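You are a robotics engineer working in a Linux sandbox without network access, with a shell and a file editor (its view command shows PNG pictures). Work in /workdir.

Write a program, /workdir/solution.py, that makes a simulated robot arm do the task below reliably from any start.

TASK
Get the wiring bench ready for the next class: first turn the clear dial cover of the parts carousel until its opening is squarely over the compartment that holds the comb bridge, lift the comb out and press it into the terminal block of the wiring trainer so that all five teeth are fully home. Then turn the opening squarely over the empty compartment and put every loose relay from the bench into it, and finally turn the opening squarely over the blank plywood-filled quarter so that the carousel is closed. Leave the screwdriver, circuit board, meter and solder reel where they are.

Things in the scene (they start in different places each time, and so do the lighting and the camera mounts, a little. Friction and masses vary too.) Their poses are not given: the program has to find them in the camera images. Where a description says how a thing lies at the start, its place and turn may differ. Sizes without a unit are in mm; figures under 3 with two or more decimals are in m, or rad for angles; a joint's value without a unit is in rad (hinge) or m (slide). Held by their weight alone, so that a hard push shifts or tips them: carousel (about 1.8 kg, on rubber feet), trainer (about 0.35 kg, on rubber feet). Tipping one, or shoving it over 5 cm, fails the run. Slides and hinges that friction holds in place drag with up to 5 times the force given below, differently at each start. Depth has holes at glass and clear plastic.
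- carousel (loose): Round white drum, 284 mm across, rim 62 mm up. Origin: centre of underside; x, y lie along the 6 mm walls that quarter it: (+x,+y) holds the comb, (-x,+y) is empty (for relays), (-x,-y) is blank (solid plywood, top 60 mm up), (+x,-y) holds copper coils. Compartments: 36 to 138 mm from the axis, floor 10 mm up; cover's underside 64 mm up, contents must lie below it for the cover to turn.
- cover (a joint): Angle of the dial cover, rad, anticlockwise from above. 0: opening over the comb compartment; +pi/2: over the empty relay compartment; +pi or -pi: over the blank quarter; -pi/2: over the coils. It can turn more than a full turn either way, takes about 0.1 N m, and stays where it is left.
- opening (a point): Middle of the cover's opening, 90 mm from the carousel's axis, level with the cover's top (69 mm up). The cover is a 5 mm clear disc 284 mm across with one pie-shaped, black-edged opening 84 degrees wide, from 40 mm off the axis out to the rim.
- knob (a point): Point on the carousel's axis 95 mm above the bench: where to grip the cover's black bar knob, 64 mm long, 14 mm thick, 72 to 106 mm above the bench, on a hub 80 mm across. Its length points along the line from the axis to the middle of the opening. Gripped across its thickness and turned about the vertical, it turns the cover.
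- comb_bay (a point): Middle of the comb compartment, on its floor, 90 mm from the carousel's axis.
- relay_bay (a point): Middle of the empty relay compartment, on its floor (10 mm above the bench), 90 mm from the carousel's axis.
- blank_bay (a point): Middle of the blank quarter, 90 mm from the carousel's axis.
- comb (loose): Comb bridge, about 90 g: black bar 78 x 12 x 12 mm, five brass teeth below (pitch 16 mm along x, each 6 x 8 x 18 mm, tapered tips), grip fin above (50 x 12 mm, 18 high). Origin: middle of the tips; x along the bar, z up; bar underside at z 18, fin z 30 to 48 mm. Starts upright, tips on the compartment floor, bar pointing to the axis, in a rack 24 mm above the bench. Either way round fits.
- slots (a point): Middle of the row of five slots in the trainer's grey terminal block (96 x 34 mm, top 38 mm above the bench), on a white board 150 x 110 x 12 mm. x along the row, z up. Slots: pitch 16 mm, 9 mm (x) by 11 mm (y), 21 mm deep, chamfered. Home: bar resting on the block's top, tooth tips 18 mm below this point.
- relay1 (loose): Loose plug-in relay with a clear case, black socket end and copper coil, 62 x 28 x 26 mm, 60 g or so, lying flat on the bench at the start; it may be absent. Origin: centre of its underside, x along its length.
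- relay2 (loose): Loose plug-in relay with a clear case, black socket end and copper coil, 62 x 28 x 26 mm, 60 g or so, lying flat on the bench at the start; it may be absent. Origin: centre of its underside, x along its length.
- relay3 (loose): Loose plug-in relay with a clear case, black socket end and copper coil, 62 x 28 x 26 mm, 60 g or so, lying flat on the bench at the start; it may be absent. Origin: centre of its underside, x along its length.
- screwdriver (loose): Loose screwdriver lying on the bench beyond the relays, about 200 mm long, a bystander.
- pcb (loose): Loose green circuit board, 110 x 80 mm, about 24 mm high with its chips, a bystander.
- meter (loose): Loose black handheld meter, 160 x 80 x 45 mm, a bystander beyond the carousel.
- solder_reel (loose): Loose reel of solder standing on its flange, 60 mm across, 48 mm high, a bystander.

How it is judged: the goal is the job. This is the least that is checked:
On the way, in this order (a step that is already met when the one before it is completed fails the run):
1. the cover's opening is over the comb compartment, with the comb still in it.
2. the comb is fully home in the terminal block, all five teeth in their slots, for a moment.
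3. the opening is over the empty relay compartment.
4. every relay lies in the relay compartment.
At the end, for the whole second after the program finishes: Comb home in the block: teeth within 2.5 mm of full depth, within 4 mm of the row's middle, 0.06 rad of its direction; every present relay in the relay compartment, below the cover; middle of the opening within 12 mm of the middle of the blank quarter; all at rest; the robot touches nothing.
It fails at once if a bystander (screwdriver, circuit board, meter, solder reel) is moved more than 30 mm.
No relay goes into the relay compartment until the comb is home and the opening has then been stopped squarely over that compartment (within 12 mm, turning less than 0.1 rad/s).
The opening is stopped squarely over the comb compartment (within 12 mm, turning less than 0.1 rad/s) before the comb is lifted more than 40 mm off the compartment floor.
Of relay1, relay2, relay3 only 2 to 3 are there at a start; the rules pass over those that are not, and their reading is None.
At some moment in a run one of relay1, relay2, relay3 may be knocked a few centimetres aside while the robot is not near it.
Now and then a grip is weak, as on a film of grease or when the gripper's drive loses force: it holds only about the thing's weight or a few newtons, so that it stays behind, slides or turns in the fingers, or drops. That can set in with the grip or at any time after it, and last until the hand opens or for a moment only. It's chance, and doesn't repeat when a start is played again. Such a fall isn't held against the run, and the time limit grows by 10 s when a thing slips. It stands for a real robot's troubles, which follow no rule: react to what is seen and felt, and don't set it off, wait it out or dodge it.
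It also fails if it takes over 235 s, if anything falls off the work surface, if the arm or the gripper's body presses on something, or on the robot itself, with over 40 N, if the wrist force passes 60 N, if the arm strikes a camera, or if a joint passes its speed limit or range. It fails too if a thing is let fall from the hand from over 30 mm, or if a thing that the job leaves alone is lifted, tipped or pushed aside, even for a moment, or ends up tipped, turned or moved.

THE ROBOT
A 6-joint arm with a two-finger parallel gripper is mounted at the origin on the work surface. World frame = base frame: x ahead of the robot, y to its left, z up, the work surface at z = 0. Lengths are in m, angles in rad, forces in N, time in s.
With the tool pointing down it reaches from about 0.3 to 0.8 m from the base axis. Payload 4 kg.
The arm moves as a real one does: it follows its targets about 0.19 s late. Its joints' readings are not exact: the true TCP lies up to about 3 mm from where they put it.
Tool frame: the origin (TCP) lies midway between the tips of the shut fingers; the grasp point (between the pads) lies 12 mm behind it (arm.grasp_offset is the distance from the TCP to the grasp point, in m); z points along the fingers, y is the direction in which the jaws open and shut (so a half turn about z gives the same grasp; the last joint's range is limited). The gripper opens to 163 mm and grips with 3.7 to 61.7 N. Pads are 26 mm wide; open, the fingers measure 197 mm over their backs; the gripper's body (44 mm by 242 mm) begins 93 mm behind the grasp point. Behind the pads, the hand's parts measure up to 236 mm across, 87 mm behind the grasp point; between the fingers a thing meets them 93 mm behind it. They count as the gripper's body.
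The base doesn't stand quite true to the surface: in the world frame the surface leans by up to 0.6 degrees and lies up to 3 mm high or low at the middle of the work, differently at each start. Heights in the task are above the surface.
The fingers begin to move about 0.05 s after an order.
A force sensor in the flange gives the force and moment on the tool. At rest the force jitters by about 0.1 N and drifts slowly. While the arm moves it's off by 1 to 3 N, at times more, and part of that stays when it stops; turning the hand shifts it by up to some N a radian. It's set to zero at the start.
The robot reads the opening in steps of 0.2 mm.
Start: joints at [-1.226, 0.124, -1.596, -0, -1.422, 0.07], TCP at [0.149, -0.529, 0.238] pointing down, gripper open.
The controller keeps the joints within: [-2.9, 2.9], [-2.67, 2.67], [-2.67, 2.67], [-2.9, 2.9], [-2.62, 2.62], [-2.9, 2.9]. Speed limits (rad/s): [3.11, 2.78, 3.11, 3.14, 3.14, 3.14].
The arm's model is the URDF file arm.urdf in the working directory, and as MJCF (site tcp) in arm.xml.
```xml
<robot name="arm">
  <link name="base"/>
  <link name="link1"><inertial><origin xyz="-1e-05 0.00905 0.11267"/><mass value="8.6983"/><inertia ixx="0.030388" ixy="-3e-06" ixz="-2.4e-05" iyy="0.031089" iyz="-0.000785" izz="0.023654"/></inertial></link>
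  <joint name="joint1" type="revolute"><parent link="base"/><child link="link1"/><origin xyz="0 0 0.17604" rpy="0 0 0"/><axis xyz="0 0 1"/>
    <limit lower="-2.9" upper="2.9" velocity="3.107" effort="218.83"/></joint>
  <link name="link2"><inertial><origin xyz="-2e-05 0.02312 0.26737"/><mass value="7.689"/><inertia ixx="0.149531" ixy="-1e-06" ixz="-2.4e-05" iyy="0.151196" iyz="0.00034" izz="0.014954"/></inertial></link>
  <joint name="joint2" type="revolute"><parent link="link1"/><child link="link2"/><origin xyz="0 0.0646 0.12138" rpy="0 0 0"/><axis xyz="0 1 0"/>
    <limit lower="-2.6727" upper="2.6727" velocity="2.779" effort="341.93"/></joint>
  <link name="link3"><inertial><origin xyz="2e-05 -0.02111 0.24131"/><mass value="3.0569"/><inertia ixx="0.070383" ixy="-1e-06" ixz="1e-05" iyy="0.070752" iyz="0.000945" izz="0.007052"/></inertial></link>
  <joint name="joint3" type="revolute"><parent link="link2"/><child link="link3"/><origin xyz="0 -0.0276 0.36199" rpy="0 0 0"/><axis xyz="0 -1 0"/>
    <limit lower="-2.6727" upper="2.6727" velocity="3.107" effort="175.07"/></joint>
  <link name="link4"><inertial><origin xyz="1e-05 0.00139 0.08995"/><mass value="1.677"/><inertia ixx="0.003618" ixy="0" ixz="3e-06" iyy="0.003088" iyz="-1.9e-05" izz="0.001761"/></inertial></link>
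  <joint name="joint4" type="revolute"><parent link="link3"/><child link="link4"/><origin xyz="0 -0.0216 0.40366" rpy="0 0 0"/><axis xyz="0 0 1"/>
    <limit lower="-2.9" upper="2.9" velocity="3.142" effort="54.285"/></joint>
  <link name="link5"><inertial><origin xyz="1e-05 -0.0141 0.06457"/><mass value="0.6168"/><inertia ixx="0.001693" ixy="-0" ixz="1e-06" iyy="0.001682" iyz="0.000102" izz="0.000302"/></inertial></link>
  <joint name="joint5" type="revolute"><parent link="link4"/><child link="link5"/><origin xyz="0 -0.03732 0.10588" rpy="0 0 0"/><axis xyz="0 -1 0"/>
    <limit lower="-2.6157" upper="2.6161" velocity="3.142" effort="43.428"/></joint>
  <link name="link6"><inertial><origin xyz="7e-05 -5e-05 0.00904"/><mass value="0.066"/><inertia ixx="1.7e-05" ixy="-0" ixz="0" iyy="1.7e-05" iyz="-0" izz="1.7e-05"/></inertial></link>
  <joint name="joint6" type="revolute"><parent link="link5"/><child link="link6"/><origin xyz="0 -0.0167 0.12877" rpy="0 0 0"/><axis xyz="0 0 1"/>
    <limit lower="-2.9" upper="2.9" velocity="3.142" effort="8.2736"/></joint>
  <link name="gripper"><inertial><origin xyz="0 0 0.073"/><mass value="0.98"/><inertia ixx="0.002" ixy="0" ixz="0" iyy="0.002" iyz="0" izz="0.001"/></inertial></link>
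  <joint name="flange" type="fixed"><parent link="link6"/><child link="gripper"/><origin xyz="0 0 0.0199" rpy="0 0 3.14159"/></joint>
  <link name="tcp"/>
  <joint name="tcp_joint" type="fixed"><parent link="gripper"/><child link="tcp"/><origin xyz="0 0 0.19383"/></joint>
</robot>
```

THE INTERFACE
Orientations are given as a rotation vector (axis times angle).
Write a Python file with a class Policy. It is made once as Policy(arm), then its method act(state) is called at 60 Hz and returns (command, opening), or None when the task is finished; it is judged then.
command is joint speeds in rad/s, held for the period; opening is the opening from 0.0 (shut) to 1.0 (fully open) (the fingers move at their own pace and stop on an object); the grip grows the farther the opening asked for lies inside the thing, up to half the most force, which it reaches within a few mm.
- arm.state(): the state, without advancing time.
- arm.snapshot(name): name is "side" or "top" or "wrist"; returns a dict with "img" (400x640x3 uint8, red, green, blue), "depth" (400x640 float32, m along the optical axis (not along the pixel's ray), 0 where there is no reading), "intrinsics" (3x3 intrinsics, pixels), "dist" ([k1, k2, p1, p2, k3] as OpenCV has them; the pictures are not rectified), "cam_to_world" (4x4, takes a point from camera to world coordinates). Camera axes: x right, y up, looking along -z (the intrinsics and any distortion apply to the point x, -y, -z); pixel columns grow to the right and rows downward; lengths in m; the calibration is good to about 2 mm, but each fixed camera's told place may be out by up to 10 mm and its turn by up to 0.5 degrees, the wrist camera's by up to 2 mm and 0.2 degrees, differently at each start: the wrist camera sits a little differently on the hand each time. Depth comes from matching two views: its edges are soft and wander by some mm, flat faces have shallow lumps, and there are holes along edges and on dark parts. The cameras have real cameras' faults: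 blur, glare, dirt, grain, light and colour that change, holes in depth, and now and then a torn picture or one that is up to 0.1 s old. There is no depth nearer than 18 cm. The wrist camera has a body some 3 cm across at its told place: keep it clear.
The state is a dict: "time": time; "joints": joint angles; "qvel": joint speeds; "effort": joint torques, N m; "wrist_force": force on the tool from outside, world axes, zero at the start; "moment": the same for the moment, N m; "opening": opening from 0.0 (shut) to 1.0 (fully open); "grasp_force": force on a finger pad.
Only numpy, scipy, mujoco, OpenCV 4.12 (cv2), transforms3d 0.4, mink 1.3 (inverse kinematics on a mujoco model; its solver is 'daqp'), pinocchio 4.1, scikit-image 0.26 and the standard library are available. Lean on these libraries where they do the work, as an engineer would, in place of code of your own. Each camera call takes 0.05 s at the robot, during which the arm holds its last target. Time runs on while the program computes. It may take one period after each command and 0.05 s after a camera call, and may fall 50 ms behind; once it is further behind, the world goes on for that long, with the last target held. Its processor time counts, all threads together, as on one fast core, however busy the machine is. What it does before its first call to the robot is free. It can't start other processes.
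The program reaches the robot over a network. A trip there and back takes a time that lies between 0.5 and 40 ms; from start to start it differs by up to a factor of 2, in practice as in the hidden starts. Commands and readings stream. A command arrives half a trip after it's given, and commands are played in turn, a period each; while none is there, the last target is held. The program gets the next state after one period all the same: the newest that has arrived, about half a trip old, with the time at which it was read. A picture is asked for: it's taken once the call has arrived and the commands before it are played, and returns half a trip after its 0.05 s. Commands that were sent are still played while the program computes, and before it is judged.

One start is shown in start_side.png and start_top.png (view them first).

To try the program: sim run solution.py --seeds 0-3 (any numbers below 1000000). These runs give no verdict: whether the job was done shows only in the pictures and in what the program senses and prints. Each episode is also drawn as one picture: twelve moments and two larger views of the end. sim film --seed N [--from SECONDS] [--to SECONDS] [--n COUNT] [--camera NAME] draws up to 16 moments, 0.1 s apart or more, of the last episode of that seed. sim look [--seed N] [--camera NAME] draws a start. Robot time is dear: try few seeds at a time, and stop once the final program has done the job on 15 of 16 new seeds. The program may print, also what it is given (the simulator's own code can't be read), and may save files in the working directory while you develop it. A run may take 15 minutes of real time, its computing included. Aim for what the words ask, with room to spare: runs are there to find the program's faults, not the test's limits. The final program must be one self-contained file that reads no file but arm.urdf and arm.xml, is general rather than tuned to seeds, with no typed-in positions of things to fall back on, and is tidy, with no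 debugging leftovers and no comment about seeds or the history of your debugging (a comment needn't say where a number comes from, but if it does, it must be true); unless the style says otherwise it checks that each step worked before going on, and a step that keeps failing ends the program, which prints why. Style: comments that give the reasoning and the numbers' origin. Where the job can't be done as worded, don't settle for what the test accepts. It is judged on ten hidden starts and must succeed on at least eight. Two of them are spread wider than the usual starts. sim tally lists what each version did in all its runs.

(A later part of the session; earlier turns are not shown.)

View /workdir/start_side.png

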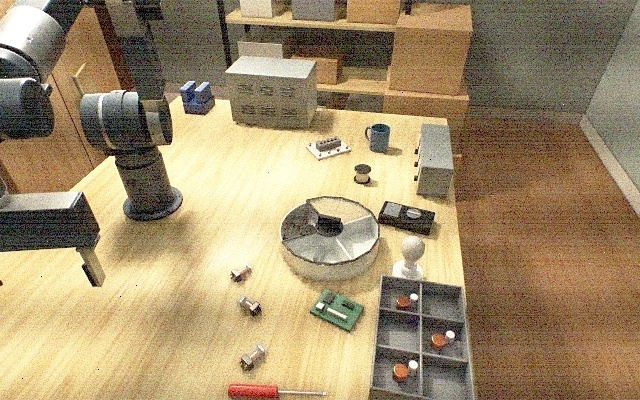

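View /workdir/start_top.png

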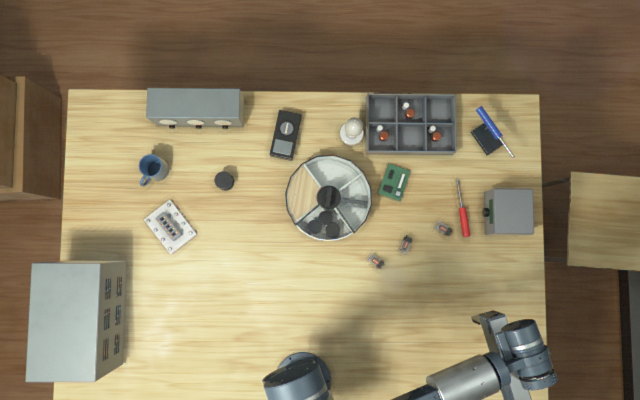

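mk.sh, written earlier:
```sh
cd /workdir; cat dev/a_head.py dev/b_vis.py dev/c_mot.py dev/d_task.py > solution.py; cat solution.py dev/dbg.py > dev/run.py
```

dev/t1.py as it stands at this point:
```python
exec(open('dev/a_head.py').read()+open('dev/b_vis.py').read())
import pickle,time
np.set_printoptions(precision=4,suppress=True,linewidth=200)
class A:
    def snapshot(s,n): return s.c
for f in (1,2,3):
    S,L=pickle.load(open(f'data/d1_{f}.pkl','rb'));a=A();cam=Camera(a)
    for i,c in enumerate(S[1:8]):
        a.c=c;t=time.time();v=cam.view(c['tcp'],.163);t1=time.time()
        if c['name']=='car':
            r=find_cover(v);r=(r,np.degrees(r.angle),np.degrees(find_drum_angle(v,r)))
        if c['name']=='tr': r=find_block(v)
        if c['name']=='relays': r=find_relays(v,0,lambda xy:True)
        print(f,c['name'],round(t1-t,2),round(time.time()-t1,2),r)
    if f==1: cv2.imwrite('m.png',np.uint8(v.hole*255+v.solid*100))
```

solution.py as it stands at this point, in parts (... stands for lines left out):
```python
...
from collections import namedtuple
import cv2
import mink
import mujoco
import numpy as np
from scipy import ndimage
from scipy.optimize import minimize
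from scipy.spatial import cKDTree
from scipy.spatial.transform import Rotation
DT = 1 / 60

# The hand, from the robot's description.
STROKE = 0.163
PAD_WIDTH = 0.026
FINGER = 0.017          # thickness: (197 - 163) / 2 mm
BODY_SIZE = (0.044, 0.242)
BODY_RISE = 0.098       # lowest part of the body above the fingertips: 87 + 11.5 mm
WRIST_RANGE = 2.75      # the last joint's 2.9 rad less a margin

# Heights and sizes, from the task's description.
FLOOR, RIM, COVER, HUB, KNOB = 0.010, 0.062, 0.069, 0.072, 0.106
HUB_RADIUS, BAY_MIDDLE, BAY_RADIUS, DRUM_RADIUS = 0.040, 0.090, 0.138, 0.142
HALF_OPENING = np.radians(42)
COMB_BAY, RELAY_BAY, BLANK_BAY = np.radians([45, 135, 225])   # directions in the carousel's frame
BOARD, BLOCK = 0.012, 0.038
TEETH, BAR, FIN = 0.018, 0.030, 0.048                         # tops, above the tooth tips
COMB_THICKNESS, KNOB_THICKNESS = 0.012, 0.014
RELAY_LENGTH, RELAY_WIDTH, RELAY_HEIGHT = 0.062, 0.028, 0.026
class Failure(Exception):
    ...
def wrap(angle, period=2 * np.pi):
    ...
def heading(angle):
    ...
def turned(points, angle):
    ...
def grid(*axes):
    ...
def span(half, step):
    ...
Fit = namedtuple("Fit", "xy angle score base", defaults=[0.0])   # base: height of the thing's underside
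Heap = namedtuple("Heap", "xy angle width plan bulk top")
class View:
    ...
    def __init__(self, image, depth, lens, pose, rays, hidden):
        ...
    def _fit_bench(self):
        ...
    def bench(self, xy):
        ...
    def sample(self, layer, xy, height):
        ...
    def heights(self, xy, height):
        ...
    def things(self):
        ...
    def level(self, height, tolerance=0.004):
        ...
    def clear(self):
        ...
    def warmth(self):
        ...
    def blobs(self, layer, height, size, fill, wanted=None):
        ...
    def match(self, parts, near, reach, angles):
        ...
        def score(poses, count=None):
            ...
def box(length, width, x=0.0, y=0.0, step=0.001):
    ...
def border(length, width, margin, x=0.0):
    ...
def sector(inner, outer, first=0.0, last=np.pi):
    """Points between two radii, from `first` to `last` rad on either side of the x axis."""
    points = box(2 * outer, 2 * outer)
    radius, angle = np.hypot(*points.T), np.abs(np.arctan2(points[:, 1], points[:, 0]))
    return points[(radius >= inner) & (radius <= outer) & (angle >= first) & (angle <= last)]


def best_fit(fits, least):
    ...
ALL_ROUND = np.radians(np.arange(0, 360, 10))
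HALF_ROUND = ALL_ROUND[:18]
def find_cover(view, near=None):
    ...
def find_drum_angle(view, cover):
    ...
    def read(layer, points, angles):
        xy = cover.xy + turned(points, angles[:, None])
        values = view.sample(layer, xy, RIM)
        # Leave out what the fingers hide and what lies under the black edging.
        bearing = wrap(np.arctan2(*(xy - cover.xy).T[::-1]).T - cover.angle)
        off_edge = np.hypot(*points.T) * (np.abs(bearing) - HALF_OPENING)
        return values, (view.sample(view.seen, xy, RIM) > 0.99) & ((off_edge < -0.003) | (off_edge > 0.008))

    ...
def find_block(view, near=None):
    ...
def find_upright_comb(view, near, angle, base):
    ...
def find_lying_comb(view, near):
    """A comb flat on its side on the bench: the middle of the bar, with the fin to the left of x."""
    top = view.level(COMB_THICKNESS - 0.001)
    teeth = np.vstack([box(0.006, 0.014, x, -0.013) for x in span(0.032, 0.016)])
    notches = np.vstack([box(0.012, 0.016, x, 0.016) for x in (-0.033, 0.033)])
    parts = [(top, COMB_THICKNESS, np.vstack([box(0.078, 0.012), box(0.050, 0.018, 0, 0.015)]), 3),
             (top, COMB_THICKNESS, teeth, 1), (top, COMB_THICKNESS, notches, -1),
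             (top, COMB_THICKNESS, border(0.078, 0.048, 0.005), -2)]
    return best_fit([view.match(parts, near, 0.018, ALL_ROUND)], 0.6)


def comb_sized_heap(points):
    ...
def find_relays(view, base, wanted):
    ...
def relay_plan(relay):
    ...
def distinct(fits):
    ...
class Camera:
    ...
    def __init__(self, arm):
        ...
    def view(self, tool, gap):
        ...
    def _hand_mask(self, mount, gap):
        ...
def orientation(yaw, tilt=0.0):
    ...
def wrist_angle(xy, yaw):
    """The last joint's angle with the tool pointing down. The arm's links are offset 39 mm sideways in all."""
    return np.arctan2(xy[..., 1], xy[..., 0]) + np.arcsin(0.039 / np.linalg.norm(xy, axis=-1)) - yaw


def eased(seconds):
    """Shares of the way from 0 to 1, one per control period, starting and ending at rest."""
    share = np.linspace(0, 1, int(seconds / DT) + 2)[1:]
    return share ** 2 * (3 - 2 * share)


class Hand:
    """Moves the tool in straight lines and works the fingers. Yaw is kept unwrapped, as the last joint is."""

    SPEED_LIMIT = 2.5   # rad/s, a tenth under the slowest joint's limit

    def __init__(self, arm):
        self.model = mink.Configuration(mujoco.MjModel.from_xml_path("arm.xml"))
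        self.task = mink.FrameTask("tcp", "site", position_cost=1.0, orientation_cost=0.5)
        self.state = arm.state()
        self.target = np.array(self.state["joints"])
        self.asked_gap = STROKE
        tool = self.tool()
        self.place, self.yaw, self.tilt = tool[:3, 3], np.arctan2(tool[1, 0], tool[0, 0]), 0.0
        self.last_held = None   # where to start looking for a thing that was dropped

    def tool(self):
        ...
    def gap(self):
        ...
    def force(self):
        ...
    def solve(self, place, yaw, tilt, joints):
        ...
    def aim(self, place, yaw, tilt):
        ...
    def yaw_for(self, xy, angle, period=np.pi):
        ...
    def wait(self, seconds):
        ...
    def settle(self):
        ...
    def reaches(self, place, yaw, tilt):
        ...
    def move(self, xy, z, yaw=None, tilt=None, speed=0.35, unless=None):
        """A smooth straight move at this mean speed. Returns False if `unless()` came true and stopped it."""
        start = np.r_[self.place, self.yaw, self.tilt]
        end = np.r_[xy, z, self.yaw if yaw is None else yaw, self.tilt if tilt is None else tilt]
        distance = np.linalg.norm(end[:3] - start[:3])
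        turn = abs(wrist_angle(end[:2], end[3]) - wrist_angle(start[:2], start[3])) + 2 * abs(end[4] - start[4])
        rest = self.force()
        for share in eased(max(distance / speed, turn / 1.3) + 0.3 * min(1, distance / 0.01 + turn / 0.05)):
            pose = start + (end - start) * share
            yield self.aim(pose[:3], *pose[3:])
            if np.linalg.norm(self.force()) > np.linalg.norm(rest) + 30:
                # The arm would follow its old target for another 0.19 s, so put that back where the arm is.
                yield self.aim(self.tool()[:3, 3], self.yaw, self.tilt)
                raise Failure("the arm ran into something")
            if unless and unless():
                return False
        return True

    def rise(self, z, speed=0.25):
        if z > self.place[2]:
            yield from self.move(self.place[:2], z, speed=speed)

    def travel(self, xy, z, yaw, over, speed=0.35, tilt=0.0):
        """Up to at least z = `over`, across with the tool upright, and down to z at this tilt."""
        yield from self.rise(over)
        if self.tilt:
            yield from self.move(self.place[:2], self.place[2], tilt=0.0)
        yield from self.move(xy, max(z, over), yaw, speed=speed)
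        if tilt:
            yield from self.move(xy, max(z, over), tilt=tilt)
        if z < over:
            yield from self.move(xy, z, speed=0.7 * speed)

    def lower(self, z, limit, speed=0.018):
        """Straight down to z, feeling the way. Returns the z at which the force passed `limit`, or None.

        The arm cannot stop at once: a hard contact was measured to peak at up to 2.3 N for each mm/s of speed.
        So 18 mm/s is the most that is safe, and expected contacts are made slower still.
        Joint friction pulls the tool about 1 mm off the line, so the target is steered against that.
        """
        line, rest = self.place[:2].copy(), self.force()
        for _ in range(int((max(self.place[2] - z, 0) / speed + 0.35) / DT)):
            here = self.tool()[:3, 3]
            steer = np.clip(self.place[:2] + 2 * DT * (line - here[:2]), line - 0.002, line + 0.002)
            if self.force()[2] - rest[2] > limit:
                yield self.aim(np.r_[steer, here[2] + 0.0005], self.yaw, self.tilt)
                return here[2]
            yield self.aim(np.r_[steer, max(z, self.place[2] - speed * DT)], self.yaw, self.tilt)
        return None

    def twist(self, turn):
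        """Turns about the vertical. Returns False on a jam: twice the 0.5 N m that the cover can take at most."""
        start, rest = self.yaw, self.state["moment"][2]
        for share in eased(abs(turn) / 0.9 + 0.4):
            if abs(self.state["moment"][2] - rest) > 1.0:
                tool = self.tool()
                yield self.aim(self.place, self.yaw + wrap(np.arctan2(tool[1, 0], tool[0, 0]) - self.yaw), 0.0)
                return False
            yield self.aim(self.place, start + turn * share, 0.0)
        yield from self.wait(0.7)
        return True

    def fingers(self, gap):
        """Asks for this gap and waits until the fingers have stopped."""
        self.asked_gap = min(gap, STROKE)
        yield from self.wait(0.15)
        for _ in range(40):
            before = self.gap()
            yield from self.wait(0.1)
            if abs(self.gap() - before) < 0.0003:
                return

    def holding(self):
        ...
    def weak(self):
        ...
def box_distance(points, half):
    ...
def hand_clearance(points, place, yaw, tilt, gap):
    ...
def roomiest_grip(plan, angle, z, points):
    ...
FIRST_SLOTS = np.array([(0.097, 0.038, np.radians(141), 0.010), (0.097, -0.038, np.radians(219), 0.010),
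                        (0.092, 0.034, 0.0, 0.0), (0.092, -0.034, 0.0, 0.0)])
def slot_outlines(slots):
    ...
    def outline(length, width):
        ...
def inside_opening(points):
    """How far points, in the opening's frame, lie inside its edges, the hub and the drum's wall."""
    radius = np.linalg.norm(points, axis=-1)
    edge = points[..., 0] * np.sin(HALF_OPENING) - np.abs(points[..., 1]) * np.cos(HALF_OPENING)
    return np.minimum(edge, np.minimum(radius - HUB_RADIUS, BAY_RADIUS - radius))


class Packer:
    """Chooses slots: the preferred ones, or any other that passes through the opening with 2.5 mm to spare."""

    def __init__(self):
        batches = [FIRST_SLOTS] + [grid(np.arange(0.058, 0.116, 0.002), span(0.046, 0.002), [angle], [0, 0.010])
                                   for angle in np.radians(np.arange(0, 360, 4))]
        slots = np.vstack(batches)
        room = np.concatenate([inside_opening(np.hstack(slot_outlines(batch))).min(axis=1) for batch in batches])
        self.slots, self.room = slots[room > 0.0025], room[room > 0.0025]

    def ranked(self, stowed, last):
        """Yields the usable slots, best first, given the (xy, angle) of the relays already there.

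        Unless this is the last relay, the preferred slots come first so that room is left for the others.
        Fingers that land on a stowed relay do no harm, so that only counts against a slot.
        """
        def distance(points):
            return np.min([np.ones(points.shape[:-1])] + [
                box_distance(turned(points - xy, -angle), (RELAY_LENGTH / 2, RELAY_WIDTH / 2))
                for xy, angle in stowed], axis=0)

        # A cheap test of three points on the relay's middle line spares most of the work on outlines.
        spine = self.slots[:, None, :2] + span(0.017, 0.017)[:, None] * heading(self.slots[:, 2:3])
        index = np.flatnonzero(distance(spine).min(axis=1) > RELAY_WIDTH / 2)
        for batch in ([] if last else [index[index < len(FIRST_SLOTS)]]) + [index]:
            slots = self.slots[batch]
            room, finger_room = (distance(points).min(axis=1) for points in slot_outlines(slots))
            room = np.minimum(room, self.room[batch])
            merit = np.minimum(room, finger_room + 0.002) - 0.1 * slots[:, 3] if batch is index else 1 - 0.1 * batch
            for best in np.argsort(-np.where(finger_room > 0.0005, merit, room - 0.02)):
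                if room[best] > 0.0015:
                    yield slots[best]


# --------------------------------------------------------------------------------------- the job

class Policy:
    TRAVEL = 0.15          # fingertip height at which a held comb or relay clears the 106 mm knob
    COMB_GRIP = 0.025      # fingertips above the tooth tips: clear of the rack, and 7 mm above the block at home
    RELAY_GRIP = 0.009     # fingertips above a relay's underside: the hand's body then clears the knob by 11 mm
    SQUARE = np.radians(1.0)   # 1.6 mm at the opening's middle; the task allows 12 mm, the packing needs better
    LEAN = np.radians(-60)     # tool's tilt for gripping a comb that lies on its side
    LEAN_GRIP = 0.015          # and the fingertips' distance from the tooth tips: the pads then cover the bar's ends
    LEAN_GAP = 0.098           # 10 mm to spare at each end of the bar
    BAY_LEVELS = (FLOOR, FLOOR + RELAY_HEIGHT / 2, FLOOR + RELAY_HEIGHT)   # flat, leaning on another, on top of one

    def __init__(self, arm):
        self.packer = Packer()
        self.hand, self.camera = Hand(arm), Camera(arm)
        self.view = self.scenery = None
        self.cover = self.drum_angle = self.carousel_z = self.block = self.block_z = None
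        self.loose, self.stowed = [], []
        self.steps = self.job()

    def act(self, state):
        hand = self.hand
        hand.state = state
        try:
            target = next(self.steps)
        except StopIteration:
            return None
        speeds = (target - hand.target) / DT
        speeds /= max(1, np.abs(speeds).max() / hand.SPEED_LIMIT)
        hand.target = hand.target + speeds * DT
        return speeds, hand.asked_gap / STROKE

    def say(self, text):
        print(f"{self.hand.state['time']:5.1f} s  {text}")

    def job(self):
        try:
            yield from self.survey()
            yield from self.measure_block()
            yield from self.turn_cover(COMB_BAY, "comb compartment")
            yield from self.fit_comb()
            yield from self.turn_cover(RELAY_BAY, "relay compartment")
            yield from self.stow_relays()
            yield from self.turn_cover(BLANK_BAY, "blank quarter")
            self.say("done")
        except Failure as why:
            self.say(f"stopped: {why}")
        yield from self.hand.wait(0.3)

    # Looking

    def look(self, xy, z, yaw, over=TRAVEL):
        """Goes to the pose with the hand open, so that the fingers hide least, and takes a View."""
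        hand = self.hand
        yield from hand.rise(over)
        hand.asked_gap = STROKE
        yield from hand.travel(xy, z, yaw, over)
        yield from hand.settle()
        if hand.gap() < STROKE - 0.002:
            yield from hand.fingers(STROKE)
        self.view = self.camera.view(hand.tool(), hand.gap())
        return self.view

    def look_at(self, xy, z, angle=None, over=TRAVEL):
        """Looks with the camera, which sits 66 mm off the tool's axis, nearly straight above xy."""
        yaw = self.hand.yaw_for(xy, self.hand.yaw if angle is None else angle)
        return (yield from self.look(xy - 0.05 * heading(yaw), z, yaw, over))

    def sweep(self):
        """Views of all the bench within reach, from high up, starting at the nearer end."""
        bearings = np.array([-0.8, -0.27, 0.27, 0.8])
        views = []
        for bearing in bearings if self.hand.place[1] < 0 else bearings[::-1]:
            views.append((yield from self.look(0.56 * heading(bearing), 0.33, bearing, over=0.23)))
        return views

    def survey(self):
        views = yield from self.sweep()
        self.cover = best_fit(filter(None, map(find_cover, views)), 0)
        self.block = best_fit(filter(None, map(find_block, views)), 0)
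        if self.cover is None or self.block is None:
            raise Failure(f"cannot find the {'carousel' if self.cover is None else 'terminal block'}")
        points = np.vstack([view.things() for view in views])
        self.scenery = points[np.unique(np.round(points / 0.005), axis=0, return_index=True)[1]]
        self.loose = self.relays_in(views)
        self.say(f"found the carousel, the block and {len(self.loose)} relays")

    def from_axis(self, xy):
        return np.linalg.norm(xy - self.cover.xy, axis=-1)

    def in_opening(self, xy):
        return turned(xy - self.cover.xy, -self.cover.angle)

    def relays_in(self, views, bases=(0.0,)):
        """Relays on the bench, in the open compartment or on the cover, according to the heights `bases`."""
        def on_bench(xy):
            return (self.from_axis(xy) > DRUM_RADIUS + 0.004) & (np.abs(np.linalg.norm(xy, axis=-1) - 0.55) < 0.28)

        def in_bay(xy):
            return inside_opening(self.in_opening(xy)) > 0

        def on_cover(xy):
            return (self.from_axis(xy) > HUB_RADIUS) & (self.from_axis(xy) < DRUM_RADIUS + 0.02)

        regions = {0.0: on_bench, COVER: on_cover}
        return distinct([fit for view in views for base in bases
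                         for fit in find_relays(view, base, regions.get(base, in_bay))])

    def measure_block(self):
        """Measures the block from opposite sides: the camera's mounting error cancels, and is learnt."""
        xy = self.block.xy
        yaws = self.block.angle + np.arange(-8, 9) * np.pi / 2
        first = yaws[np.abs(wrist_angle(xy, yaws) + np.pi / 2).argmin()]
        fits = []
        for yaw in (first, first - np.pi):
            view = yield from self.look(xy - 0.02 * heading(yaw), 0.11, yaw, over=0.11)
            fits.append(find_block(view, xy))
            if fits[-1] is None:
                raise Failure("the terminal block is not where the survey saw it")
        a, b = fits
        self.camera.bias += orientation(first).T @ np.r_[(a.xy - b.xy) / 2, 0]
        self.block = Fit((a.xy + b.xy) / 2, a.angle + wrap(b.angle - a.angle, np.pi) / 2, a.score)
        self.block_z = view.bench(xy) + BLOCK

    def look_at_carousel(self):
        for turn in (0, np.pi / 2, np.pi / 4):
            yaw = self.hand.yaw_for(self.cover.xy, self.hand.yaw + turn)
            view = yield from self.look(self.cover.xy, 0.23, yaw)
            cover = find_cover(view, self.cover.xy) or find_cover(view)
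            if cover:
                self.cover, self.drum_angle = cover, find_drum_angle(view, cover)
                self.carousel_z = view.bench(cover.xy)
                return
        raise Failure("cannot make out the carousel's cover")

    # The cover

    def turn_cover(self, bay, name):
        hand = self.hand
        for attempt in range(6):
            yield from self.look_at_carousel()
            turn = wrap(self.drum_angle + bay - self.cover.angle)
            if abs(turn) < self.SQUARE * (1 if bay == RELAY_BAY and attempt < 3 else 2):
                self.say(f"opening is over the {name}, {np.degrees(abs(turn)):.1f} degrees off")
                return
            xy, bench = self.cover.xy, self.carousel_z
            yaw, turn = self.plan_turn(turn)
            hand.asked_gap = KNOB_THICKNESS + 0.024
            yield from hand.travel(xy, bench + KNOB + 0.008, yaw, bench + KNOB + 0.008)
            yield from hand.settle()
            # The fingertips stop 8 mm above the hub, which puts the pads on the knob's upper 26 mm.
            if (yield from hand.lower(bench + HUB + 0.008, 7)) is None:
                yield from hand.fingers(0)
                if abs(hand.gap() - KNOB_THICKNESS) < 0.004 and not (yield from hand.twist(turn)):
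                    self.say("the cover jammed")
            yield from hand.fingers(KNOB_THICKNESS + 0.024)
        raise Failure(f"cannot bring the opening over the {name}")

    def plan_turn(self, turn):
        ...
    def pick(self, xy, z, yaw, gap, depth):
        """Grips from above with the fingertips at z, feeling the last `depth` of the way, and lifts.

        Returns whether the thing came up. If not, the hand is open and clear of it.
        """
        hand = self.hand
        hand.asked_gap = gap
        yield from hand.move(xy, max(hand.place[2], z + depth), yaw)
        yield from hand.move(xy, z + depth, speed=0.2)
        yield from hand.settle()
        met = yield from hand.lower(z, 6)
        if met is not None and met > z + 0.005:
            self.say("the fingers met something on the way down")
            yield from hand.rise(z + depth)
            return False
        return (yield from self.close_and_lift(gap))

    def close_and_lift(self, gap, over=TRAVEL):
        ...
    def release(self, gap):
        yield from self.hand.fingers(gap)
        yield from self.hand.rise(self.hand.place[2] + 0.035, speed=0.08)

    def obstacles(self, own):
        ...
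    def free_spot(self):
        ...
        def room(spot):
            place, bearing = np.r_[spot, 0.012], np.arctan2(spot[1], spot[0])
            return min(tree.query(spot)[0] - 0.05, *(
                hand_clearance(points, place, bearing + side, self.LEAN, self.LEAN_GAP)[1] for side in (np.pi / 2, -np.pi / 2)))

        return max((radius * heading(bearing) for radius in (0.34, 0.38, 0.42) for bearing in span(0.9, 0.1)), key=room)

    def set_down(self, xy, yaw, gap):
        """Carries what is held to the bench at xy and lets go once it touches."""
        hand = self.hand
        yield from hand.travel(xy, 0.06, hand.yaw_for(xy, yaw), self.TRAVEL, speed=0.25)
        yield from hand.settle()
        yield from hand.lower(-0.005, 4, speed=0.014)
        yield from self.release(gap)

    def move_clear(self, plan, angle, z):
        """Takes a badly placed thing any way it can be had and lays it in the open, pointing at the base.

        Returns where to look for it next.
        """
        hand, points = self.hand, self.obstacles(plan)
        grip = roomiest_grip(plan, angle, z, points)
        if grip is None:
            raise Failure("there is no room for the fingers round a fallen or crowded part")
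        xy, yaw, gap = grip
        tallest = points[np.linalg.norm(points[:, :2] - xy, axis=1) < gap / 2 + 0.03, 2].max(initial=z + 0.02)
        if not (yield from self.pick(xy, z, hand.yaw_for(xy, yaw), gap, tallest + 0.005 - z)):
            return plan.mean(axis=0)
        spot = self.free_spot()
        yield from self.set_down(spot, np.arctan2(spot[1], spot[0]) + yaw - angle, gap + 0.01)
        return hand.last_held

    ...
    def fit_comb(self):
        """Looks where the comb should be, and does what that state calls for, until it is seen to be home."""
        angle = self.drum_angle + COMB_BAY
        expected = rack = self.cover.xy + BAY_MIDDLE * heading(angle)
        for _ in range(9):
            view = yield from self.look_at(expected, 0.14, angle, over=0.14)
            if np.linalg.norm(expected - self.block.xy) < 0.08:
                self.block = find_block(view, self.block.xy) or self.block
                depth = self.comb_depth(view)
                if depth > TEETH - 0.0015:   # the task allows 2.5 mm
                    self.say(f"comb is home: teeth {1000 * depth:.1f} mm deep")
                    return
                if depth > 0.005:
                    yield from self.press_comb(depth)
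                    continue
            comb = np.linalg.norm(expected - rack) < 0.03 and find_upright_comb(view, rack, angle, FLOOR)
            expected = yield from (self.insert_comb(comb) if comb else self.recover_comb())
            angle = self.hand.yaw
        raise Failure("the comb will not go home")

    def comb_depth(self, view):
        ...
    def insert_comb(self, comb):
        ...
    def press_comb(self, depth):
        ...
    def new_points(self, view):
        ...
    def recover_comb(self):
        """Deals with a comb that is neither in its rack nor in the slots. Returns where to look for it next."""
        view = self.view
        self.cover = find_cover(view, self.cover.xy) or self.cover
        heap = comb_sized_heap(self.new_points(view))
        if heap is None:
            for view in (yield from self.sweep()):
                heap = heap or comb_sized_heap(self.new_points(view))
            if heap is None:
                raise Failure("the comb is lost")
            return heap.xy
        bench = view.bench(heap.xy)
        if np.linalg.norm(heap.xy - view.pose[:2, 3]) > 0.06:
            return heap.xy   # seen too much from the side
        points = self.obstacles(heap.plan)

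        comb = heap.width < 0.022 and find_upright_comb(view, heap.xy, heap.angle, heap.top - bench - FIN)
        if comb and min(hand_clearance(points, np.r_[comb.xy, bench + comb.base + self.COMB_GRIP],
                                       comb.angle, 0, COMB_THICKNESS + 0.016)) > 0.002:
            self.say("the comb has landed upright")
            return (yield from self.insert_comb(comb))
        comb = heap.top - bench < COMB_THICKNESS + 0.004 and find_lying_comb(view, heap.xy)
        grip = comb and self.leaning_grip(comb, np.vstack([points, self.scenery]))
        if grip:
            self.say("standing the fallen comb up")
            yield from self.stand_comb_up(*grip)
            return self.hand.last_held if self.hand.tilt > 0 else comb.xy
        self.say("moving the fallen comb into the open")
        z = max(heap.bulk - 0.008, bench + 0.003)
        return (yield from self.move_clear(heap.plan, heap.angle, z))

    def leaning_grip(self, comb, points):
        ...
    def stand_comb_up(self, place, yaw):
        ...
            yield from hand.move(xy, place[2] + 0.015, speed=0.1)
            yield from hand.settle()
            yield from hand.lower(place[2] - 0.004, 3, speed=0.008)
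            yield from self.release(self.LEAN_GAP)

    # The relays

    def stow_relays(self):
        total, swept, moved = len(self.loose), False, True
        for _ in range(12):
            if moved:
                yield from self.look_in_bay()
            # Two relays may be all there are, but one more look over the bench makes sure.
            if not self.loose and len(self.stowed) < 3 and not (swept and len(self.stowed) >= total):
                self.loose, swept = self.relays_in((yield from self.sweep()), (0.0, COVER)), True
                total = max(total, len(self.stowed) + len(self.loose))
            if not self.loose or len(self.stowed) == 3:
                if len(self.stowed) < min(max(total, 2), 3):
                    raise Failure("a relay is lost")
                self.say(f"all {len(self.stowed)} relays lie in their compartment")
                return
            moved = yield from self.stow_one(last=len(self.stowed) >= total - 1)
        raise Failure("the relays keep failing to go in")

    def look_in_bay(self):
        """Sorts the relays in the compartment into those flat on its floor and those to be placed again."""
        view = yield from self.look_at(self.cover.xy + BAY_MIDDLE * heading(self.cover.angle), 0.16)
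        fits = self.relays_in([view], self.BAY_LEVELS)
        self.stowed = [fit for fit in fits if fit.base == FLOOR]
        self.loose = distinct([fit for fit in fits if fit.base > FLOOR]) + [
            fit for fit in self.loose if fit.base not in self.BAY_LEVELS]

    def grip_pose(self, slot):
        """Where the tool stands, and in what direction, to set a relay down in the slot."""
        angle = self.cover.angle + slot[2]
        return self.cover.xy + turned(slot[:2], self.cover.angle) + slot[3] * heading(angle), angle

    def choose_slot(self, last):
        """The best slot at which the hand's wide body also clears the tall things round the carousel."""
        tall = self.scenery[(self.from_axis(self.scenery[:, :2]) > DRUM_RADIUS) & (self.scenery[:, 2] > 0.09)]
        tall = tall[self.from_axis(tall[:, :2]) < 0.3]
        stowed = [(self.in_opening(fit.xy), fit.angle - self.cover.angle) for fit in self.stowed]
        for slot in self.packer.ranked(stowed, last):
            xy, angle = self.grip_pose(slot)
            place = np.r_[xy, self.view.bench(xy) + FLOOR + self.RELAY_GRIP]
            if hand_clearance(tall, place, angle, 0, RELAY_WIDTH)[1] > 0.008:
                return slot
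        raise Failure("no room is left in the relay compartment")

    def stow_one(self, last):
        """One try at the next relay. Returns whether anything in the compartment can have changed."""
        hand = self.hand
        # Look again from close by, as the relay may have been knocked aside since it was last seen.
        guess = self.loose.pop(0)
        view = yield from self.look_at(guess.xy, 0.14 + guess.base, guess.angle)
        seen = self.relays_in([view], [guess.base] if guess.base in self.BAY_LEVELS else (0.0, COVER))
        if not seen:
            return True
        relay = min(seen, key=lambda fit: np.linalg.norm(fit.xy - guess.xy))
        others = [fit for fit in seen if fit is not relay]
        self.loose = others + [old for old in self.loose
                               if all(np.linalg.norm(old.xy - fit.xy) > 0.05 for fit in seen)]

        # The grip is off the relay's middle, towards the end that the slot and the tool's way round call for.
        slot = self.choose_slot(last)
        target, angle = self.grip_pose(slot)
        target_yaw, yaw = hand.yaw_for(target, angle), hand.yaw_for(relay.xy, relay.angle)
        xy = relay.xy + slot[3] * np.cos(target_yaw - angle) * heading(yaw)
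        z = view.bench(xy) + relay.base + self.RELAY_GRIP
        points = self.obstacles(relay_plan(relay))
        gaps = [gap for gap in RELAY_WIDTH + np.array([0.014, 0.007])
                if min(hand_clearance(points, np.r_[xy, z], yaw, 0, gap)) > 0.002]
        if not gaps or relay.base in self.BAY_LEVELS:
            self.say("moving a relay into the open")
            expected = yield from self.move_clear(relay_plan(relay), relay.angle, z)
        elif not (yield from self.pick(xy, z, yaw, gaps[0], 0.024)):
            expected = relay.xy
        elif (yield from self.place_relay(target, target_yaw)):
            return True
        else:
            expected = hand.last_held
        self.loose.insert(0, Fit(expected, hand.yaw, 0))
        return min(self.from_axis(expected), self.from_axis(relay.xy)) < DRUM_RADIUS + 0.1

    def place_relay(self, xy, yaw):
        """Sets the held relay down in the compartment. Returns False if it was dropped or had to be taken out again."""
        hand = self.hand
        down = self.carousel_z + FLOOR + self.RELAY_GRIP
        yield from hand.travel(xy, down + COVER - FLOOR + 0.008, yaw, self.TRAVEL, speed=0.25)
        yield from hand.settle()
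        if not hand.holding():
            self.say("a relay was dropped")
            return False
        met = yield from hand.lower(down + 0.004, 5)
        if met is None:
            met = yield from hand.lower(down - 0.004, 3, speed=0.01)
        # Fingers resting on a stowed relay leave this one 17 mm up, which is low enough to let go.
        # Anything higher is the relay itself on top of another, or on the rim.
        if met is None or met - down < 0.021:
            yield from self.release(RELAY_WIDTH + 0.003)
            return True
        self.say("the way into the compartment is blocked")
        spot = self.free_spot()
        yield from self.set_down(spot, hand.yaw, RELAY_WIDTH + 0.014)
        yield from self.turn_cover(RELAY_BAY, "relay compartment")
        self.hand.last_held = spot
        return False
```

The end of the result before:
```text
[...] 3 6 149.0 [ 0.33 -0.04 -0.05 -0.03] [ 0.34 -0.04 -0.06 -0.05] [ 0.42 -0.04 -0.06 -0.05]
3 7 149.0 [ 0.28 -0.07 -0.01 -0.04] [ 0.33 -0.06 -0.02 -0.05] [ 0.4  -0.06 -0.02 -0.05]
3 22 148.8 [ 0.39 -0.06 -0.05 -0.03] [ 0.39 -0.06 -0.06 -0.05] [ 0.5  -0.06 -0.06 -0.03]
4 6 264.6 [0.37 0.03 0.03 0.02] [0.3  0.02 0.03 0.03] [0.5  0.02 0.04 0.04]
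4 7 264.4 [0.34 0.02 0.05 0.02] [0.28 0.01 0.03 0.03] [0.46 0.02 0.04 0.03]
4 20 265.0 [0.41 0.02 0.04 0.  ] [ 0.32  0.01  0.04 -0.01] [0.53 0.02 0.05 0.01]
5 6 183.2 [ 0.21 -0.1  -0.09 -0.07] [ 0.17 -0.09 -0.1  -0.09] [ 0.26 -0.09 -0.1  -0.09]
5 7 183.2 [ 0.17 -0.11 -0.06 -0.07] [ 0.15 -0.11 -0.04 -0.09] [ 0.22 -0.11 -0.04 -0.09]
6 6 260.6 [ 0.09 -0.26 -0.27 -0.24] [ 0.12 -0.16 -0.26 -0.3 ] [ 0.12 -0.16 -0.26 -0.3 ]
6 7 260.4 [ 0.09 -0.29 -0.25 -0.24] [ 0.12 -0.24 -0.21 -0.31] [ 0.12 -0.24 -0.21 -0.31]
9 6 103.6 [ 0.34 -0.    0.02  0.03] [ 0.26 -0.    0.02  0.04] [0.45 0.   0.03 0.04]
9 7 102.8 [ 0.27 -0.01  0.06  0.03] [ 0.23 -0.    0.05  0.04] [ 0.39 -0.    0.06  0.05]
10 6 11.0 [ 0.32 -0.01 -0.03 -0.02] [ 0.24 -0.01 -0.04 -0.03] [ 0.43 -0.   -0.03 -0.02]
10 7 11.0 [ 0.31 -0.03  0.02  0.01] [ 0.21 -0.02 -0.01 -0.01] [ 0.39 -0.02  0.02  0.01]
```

```bash
cd /workdir; python - <<'E'
def rep(s,a,b,n=1):
    assert s.count(a)>=1,a
    return s.replace(a,b)
s=open('dev/a_head.py').read()
s=rep(s,"WRIST_RANGE = 2.75 ","WRIST_RANGE = 2.7  ")
s=rep(s,"def grid(",'''def polar(xy):
    return np.hypot(xy[..., 0], xy[..., 1]), np.arctan2(xy[..., 1], xy[..., 0])


def grid(''')
open('dev/a_head.py','w').write(s)

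s=open('dev/b_vis.py').read()
s=rep(s,'''    radius, angle = np.hypot(*points.T), np.abs(np.arctan2(points[:, 1], points[:, 0]))
    return points[(radius >= inner) & (radius <= outer) & (angle >= first) & (angle <= last)]''','''    radius, angle = polar(points)
    return points[(radius >= inner) & (radius <= outer) & (np.abs(angle) >= first) & (np.abs(angle) <= last)]''')
s=rep(s,'''        bearing = wrap(np.arctan2(*(xy - cover.xy).T[::-1]).T - cover.angle)
        off_edge = np.hypot(*points.T) * (np.abs(bearing) - HALF_OPENING)''','''        radius, bearing = polar(xy - cover.xy)
        off_edge = radius * (np.abs(wrap(bearing - cover.angle)) - HALF_OPENING)''')
s=rep(s,"near, 0.018, ALL_ROUND)], 0.6)","near, 0.018, ALL_ROUND)], 0.7)")
open('dev/b_vis.py','w').write(s)

s=open('dev/c_mot.py').read()
s=rep(s,"    return np.arctan2(xy[..., 1], xy[..., 0]) + np.arcsin(0.039 / np.linalg.norm(xy, axis=-1)) - yaw","    radius, bearing = polar(xy)\n    return bearing + np.arcsin(0.039 / radius) - yaw")
s=rep(s,"class Hand:\n    \"\"\"Moves the tool in straight lines and works the fingers.",'''def arc(start, end, shares):
    """Places on the way between two, curving round the robot's base so that the hand keeps away from it."""
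    (r0, a0), (r1, a1) = polar(start), polar(end)
    return (r0 + (r1 - r0) * shares)[:, None] * heading(a0 + (a1 - a0) * shares)


class Hand:
    """Moves the tool and works the fingers.''')
s=rep(s,"        self.last_held = None ","        self.tall = np.empty((0, 3))   # world points on the things that the hand has to pass over\n        self.last_held = None        ")
s=rep(s,"A smooth straight move at","A smooth move at")
s=rep(s,'''        for share in eased(max(distance / speed, turn / 1.3) + 0.3 * min(1, distance / 0.01 + turn / 0.05)):
            pose = start + (end - start) * share
            yield self.aim(pose[:3], *pose[3:])
''','''        # The wrist turns at a mean 1.3 rad/s, which peaks at two thirds of its limit.
        shares = eased(max(distance / speed, turn / 1.3) + 0.3 * min(1, distance / 0.01 + turn / 0.05))
        poses = start + np.outer(shares, end - start)
        poses[:, :2] = arc(start[:2], end[:2], shares)
        for pose in poses:
            yield self.aim(pose[:3], *pose[3:])
''')
a=s.index("    def travel");b=s.index("    def lower")
s=s[:a]+'''    def safe_height(self, xy):
        """The z at which the open fingers, or what they hold, and the hand's body pass over all on the way to xy."""
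        distance = cKDTree(arc(self.place[:2], xy, np.linspace(0, 1, 40))).query(self.tall[:, :2])[0]
        under_fingers = self.tall[distance < STROKE / 2 + FINGER + 0.015, 2].max(initial=0)
        under_body = self.tall[distance < BODY_SIZE[1] / 2 + 0.02, 2].max(initial=0)
        return max(under_fingers + 0.04, under_body - BODY_RISE + 0.03)

    def travel(self, xy, z, yaw, over, speed=0.35, tilt=0.0):
        """Up to at least z = `over`, across with the tool upright, and down to z at this tilt."""
        over = max(over, self.safe_height(xy))
        yield from self.rise(over)
        if self.tilt:
            yield from self.move(self.place[:2], self.place[2], tilt=0.0)
        yield from self.move(xy, max(z, over), yaw, speed=speed)
        if tilt:
            yield from self.move(xy, max(z, over), tilt=tilt)
        if z < over:
            yield from self.move(xy, z, speed=0.6 * speed)

'''+s[b:]
s=rep(s,'''The arm cannot stop at once: a hard contact was measured to peak at up to 2.3 N for each mm/s of speed.
        So 18 mm/s is the most that is safe, and expected contacts are made slower still.''','''The arm cannot stop at once: hard contacts were measured to peak at about 2 N for each mm/s of speed,
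        and at 4 N close to the base. So 18 mm/s is for when none is expected, and the others are made slower.''')
a=s.index("    def twist");b=s.index("    def fingers")
s=s[:a]+'''    def twist(self, turn):
        """Turns the gripped knob about the vertical. Returns False if it had to stop.

        It stops on a jam (twice the 0.5 N m that the cover takes at most) or if the knob pries the fingers apart.
        """
        start, rest, gap = self.yaw, self.state["moment"][2], self.gap()
        for share in eased(abs(turn) / 0.9 + 0.4):
            if abs(self.state["moment"][2] - rest) > 1.0 or self.gap() > gap + 0.003:
                yield self.aim(self.place, self.yaw + wrap(polar(self.tool()[:2, 0])[1] - self.yaw), 0.0)
                return False
            yield self.aim(self.place, start + turn * share, 0.0)
        yield from self.wait(0.7)
        return True

'''+s[b:]
s=rep(s,"tool[:3, 3], np.arctan2(tool[1, 0], tool[0, 0]), 0.0","tool[:3, 3], polar(tool[:2, 0])[1], 0.0")
s=rep(s,"def ranked(self, stowed, last)","def ranked(self, stowed)")
s=rep(s,"Unless this is the last relay, the preferred slots come first so that room is left for the others.","The first two relays take the preferred slots if they can, so that room is left for a third.")
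s=rep(s,"([] if last else [index[index < len(FIRST_SLOTS)]]) + [index]:","([index[index < len(FIRST_SLOTS)]] if len(stowed) < 2 else []) + [index]:")
open('dev/c_mot.py','w').write(s)

s=open('dev/d_task.py').read()
a=s.index("    def look(self");b=s.index("    def from_axis")
s=s[:a]+'''    def look(self, xy, z, yaw):
        """Goes to the pose, or above it if something tall is in the way, opens the hand wide and takes a View."""
        hand = self.hand
        while min(hand_clearance(hand.tall, np.r_[xy, z], yaw, 0, STROKE)) < 0.015:
            z += 0.01
        over = max(min(z, self.TRAVEL), hand.safe_height(xy))
        yield from hand.rise(over)
        hand.asked_gap = STROKE
        yield from hand.travel(xy, z, yaw, over)
        yield from hand.settle()
        if hand.gap() < STROKE - 0.002:
            yield from hand.fingers(STROKE)
        self.view = self.camera.view(hand.tool(), hand.gap())
        return self.view

    def look_at(self, xy, z, angle):
        """Looks with the camera, which sits 66 mm off the tool's axis, as nearly above xy as the arm's reach allows."""
        yaw = self.hand.yaw_for(xy, angle)
        radius, bearing = polar(xy - 0.05 * heading(yaw))
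        stand = np.clip(radius, 0.30, 0.78) * heading(bearing)
        wrist = wrist_angle(stand, yaw)
        return (yield from self.look(stand, z, yaw + wrist - np.clip(wrist, -WRIST_RANGE, WRIST_RANGE)))

    def sweep(self, stations=NEAR_STATIONS):
        """Overlapping views of the bench from high up, starting at the nearer end."""
        views = []
        yield from self.hand.rise(0.23)
        for radius, bearing in stations if self.hand.place[1] < 0 else stations[::-1]:
            views.append((yield from self.look(radius * heading(bearing), 0.33, bearing)))
        return views

    def survey(self):
        views = yield from self.sweep(sorted(self.NEAR_STATIONS + self.FAR_STATIONS, key=lambda station: station[1]))
        self.cover = best_fit(filter(None, map(find_cover, views)), 0)
        self.block = best_fit(filter(None, map(find_block, views)), 0)
        if self.cover is None or self.block is None:
            raise Failure(f"cannot find the {'carousel' if self.cover is None else 'terminal block'}")
        points = np.vstack([view.things() for view in views])
        self.scenery = points[np.unique(np.round(points / 0.005), axis=0, return_index=True)[1]]
        self.hand.tall = self.scenery[self.scenery[:, 2] > 0.08]
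        self.loose = self.relays_in(views)
        self.say(f"found the carousel, the block and {len(self.loose)} relays")

'''+s[b:]
s=rep(s,"    BAY_LEVELS =","""    # (radius, bearing) of the views that cover the arm's reach; the far ones show what stands at its edge.
    NEAR_STATIONS = [(0.56, -0.8), (0.56, -0.27), (0.56, 0.27), (0.56, 0.8)]
    FAR_STATIONS = [(0.73, -0.2), (0.73, 0.2)]
    BAY_LEVELS =""")
s=rep(s,"0.11, yaw, over=0.11)","0.11, yaw)")
s=rep(s,"0.14, angle, over=0.14)","0.14, angle)")
s=rep(s,'''                    self.say("the cover jammed")
            yield from hand.fingers(KNOB_THICKNESS + 0.024)''','''                    self.say("the cover jammed or the knob slipped")
                yield from hand.fingers(hand.gap() + 0.024)''')
s=rep(s,"yaw, bench + KNOB + 0.008)","yaw, self.TRAVEL)")
s=rep(s,'''        yield from hand.move(xy, max(hand.place[2], z + depth), yaw)
        yield from hand.move(xy, z + depth, speed=0.2)
''','''        yield from hand.travel(xy, z + depth, yaw, hand.place[2])
''')
s=rep(s,"        yield from self.hand.fingers(gap)\n","        yield from self.hand.fingers(max(gap, self.hand.gap() + 0.003))\n")
s=rep(s,'''    def set_down(self, xy, yaw, gap):
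        """Carries what is held to the bench at xy and lets go once it touches."""''','''    def set_down(self, xy, yaw, gap):
        """Carries what is held to the bench at xy and lets go once it touches. A comb hangs 48 mm at most."""''')
s=rep(s,"hand.travel(xy, 0.06,","hand.travel(xy, 0.05,")
s=rep(s,"hand.lower(-0.005, 4, speed=0.014)","hand.lower(-0.005, 4, speed=0.010)")
s=rep(s,"np.r_[spot, 0.012], np.arctan2(spot[1], spot[0])","np.r_[spot, 0.012], polar(spot)[1]")
s=rep(s,"np.arctan2(spot[1], spot[0]) + yaw","polar(spot)[1] + yaw")
a=s.index("    def stow_relays");b=s.index("    def grip_pose")
s=s[:a]+'''    def stow_relays(self):
        changed, swept = True, False
        for _ in range(12):
            if changed:
                yield from self.look_in_bay()
            # Two relays may be all there are, but one more look over the bench makes sure.
            if not self.loose and len(self.stowed) < 3 and not (swept and len(self.stowed) >= self.relay_count):
                self.loose, swept = self.relays_in((yield from self.sweep()), (0.0, COVER)), True
            if not self.loose or len(self.stowed) >= 3:
                if len(self.stowed) < self.relay_count:
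                    raise Failure("a relay is lost")
                self.say(f"all {len(self.stowed)} relays lie in their compartment")
                return
            changed = yield from self.stow_one()
        raise Failure("the relays keep failing to go in")

    def look_in_bay(self):
        """Sorts the relays in the compartment into those flat on its floor and those to be placed again."""
        view = yield from self.look_at(self.cover.xy + BAY_MIDDLE * heading(self.cover.angle), 0.16, self.hand.yaw)
        self.follow_cover(view)
        fits = self.relays_in([view], self.BAY_LEVELS)
        self.stowed = [fit for fit in fits if fit.base == FLOOR]
        self.loose = [fit for fit in fits if fit.base > FLOOR] + [
            fit for fit in self.loose if fit.base not in self.BAY_LEVELS]

'''+s[b:]
s=rep(s,"        self.cover = find_cover(view, self.cover.xy) or self.cover\n","        self.follow_cover(view)\n")
s=rep(s,"    # The cover\n",'''    def follow_cover(self, view):
        """Notes a push to the carousel or its cover, if this view shows enough of them."""
        self.cover = best_fit(filter(None, [find_cover(view, self.cover.xy)]), 0.65) or self.cover

    # The cover
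''')
s=rep(s,"        self.loose, self.stowed = [], []\n","        self.loose, self.stowed = [], []\n        self.relay_count = 2   # at least two; raised once a third has been seen from close by\n")
s=rep(s,"def choose_slot(self, last)","def choose_slot(self)")
s=rep(s,'''        tall = self.scenery[(self.from_axis(self.scenery[:, :2]) > DRUM_RADIUS) & (self.scenery[:, 2] > 0.09)]
        tall = tall[self.from_axis(tall[:, :2]) < 0.3]
''','''        distance = self.from_axis(self.hand.tall[:, :2])
        tall = self.hand.tall[(distance > DRUM_RADIUS) & (distance < 0.3)]
''')
s=rep(s,"ranked(stowed, last)","ranked(stowed)")
s=rep(s,"self.choose_slot(last)","self.choose_slot()")
s=rep(s,"def stow_one(self, last)","def stow_one(self)")
s=rep(s,'''        seen = self.relays_in([view], [guess.base] if guess.base in self.BAY_LEVELS else (0.0, COVER))
        if not seen:
            return True
''','''        if guess.base in self.BAY_LEVELS:
            seen = [fit for fit in self.relays_in([view], self.BAY_LEVELS) if fit.base > FLOOR]
        else:
            seen = self.relays_in([view], (0.0, COVER))
        if not seen:
            return True
        self.relay_count = min(max(self.relay_count, len(self.stowed) + len(seen)), 3)
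''')
s=rep(s,"        self.hand.last_held = spot\n","")
s=rep(s,'''        spot = self.free_spot()
        yield from self.set_down(spot, hand.yaw, RELAY_WIDTH + 0.014)
        yield from self.turn_cover(RELAY_BAY, "relay compartment")
''','''        yield from self.set_down(self.free_spot(), hand.yaw, RELAY_WIDTH + 0.014)
''')
s=rep(s,'''        self.loose.insert(0, Fit(expected, hand.yaw, 0))
        return min(self.from_axis(expected), self.from_axis(relay.xy)) < DRUM_RADIUS + 0.1
''','''        self.loose.insert(0, Fit(expected, hand.yaw, 0))
        return True
''')
s=rep(s,'''        elif not (yield from self.pick(xy, z, yaw, gaps[0], 0.024)):
            expected = relay.xy
''','''        elif not (yield from self.pick(xy, z, yaw, gaps[0], 0.024)):
            self.loose.insert(0, relay)
            return False
''')
open('dev/d_task.py','w').write(s)
E
sh dev/mk.sh; awk 'length>120{print FILENAME": "FNR": "length}' solution.py; sim run dev/run.py --seeds 10-13
```

```text
solution.py: 441: 121
solution.py: 901: 123
solution.py: 914: 128
solution.py: 1062: 123
seed 10: ran (145.97 s, 7.77 s of it while the program computed)
  peaks (forces smoothed over 0.04 s; joint_speed as a share of its limit): {'wrist_N': 16.01, 'joint_speed': 0.54}
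  printed:
     10.8 s  found the carousel, the block and 3 relays
     32.9 s  opening is over the comb compartment, 0.6 degrees off
     50.5 s  comb is home: teeth 17.9 mm deep
     64.6 s  opening is over the relay compartment, 0.6 degrees off
     93.0 s  the grip did not hold
    130.9 s  all 3 relays lie in their compartment
    143.9 s  opening is over the blank quarter, 0.4 degrees off
    143.9 s  done
    log 14 bias [-0.0003 -0.0011 -0.    ]
seed 11: ran (151.4 s, 8.03 s of it while the program computed)
  peaks (forces smoothed over 0.04 s; joint_speed as a share of its limit): {'wrist_N': 22.41, 'joint_speed': 0.55}
  printed:
     10.7 s  found the carousel, the block and 3 relays
     31.6 s  opening is over the comb compartment, 0.1 degrees off
     37.8 s  the grip did not hold
     56.3 s  comb is home: teeth 18.0 mm deep
     69.2 s  opening is over the relay compartment, 0.5 degrees off
     97.0 s  the grip did not hold
    134.5 s  all 3 relays lie in their compartment
    149.2 s  opening is over the blank quarter, 0.1 degrees off
    149.2 s  done
    log 16 bias [-0.0008  0.0011  0.    ]
seed 12: ran (150.75 s, 8.02 s of it while the program computed)
  peaks (forces smoothed over 0.04 s; joint_speed as a share of its limit): {'wrist_N': 20.93, 'joint_speed': 0.54}
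  printed:
     10.8 s  found the carousel, the block and 2 relays
     33.1 s  opening is over the comb compartment, 0.2 degrees off
     49.8 s  comb is home: teeth 18.2 mm deep
     64.3 s  opening is over the relay compartment, 0.3 degrees off
     88.0 s  moving a relay into the open
    135.4 s  all 2 relays lie in their compartment
    148.7 s  opening is over the blank quarter, 0.6 degrees off
    148.7 s  done
    log 15 bias [ 0.0016 -0.     -0.    ]
seed 13: ran (140.06 s, 6.84 s of it while the program computed)
  peaks (forces smoothed over 0.04 s; joint_speed as a share of its limit): {'wrist_N': 17.38, 'joint_speed': 0.55}
  printed:
     10.8 s  found the carousel, the block and 2 relays
     33.8 s  opening is over the comb compartment, 0.3 degrees off
     52.7 s  comb is home: teeth 18.1 mm deep
     65.1 s  opening is over the relay compartment, 0.5 degrees off
     74.9 s  the grip did not hold
    124.8 s  all 2 relays lie in their compartment
    138.0 s  opening is over the blank quarter, 0.3 degrees off
    138.0 s  done
    log 13 bias [0.001  0.0016 0.    ]
seed 10 drawn, picture: /workdir/pics/film_21_10.png
seed 11 drawn, picture: /workdir/pics/film_21_11.png
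seed 12 drawn, picture: /workdir/pics/film_21_12.png
seed 13 drawn, picture: /workdir/pics/film_21_13.png
4 run
```

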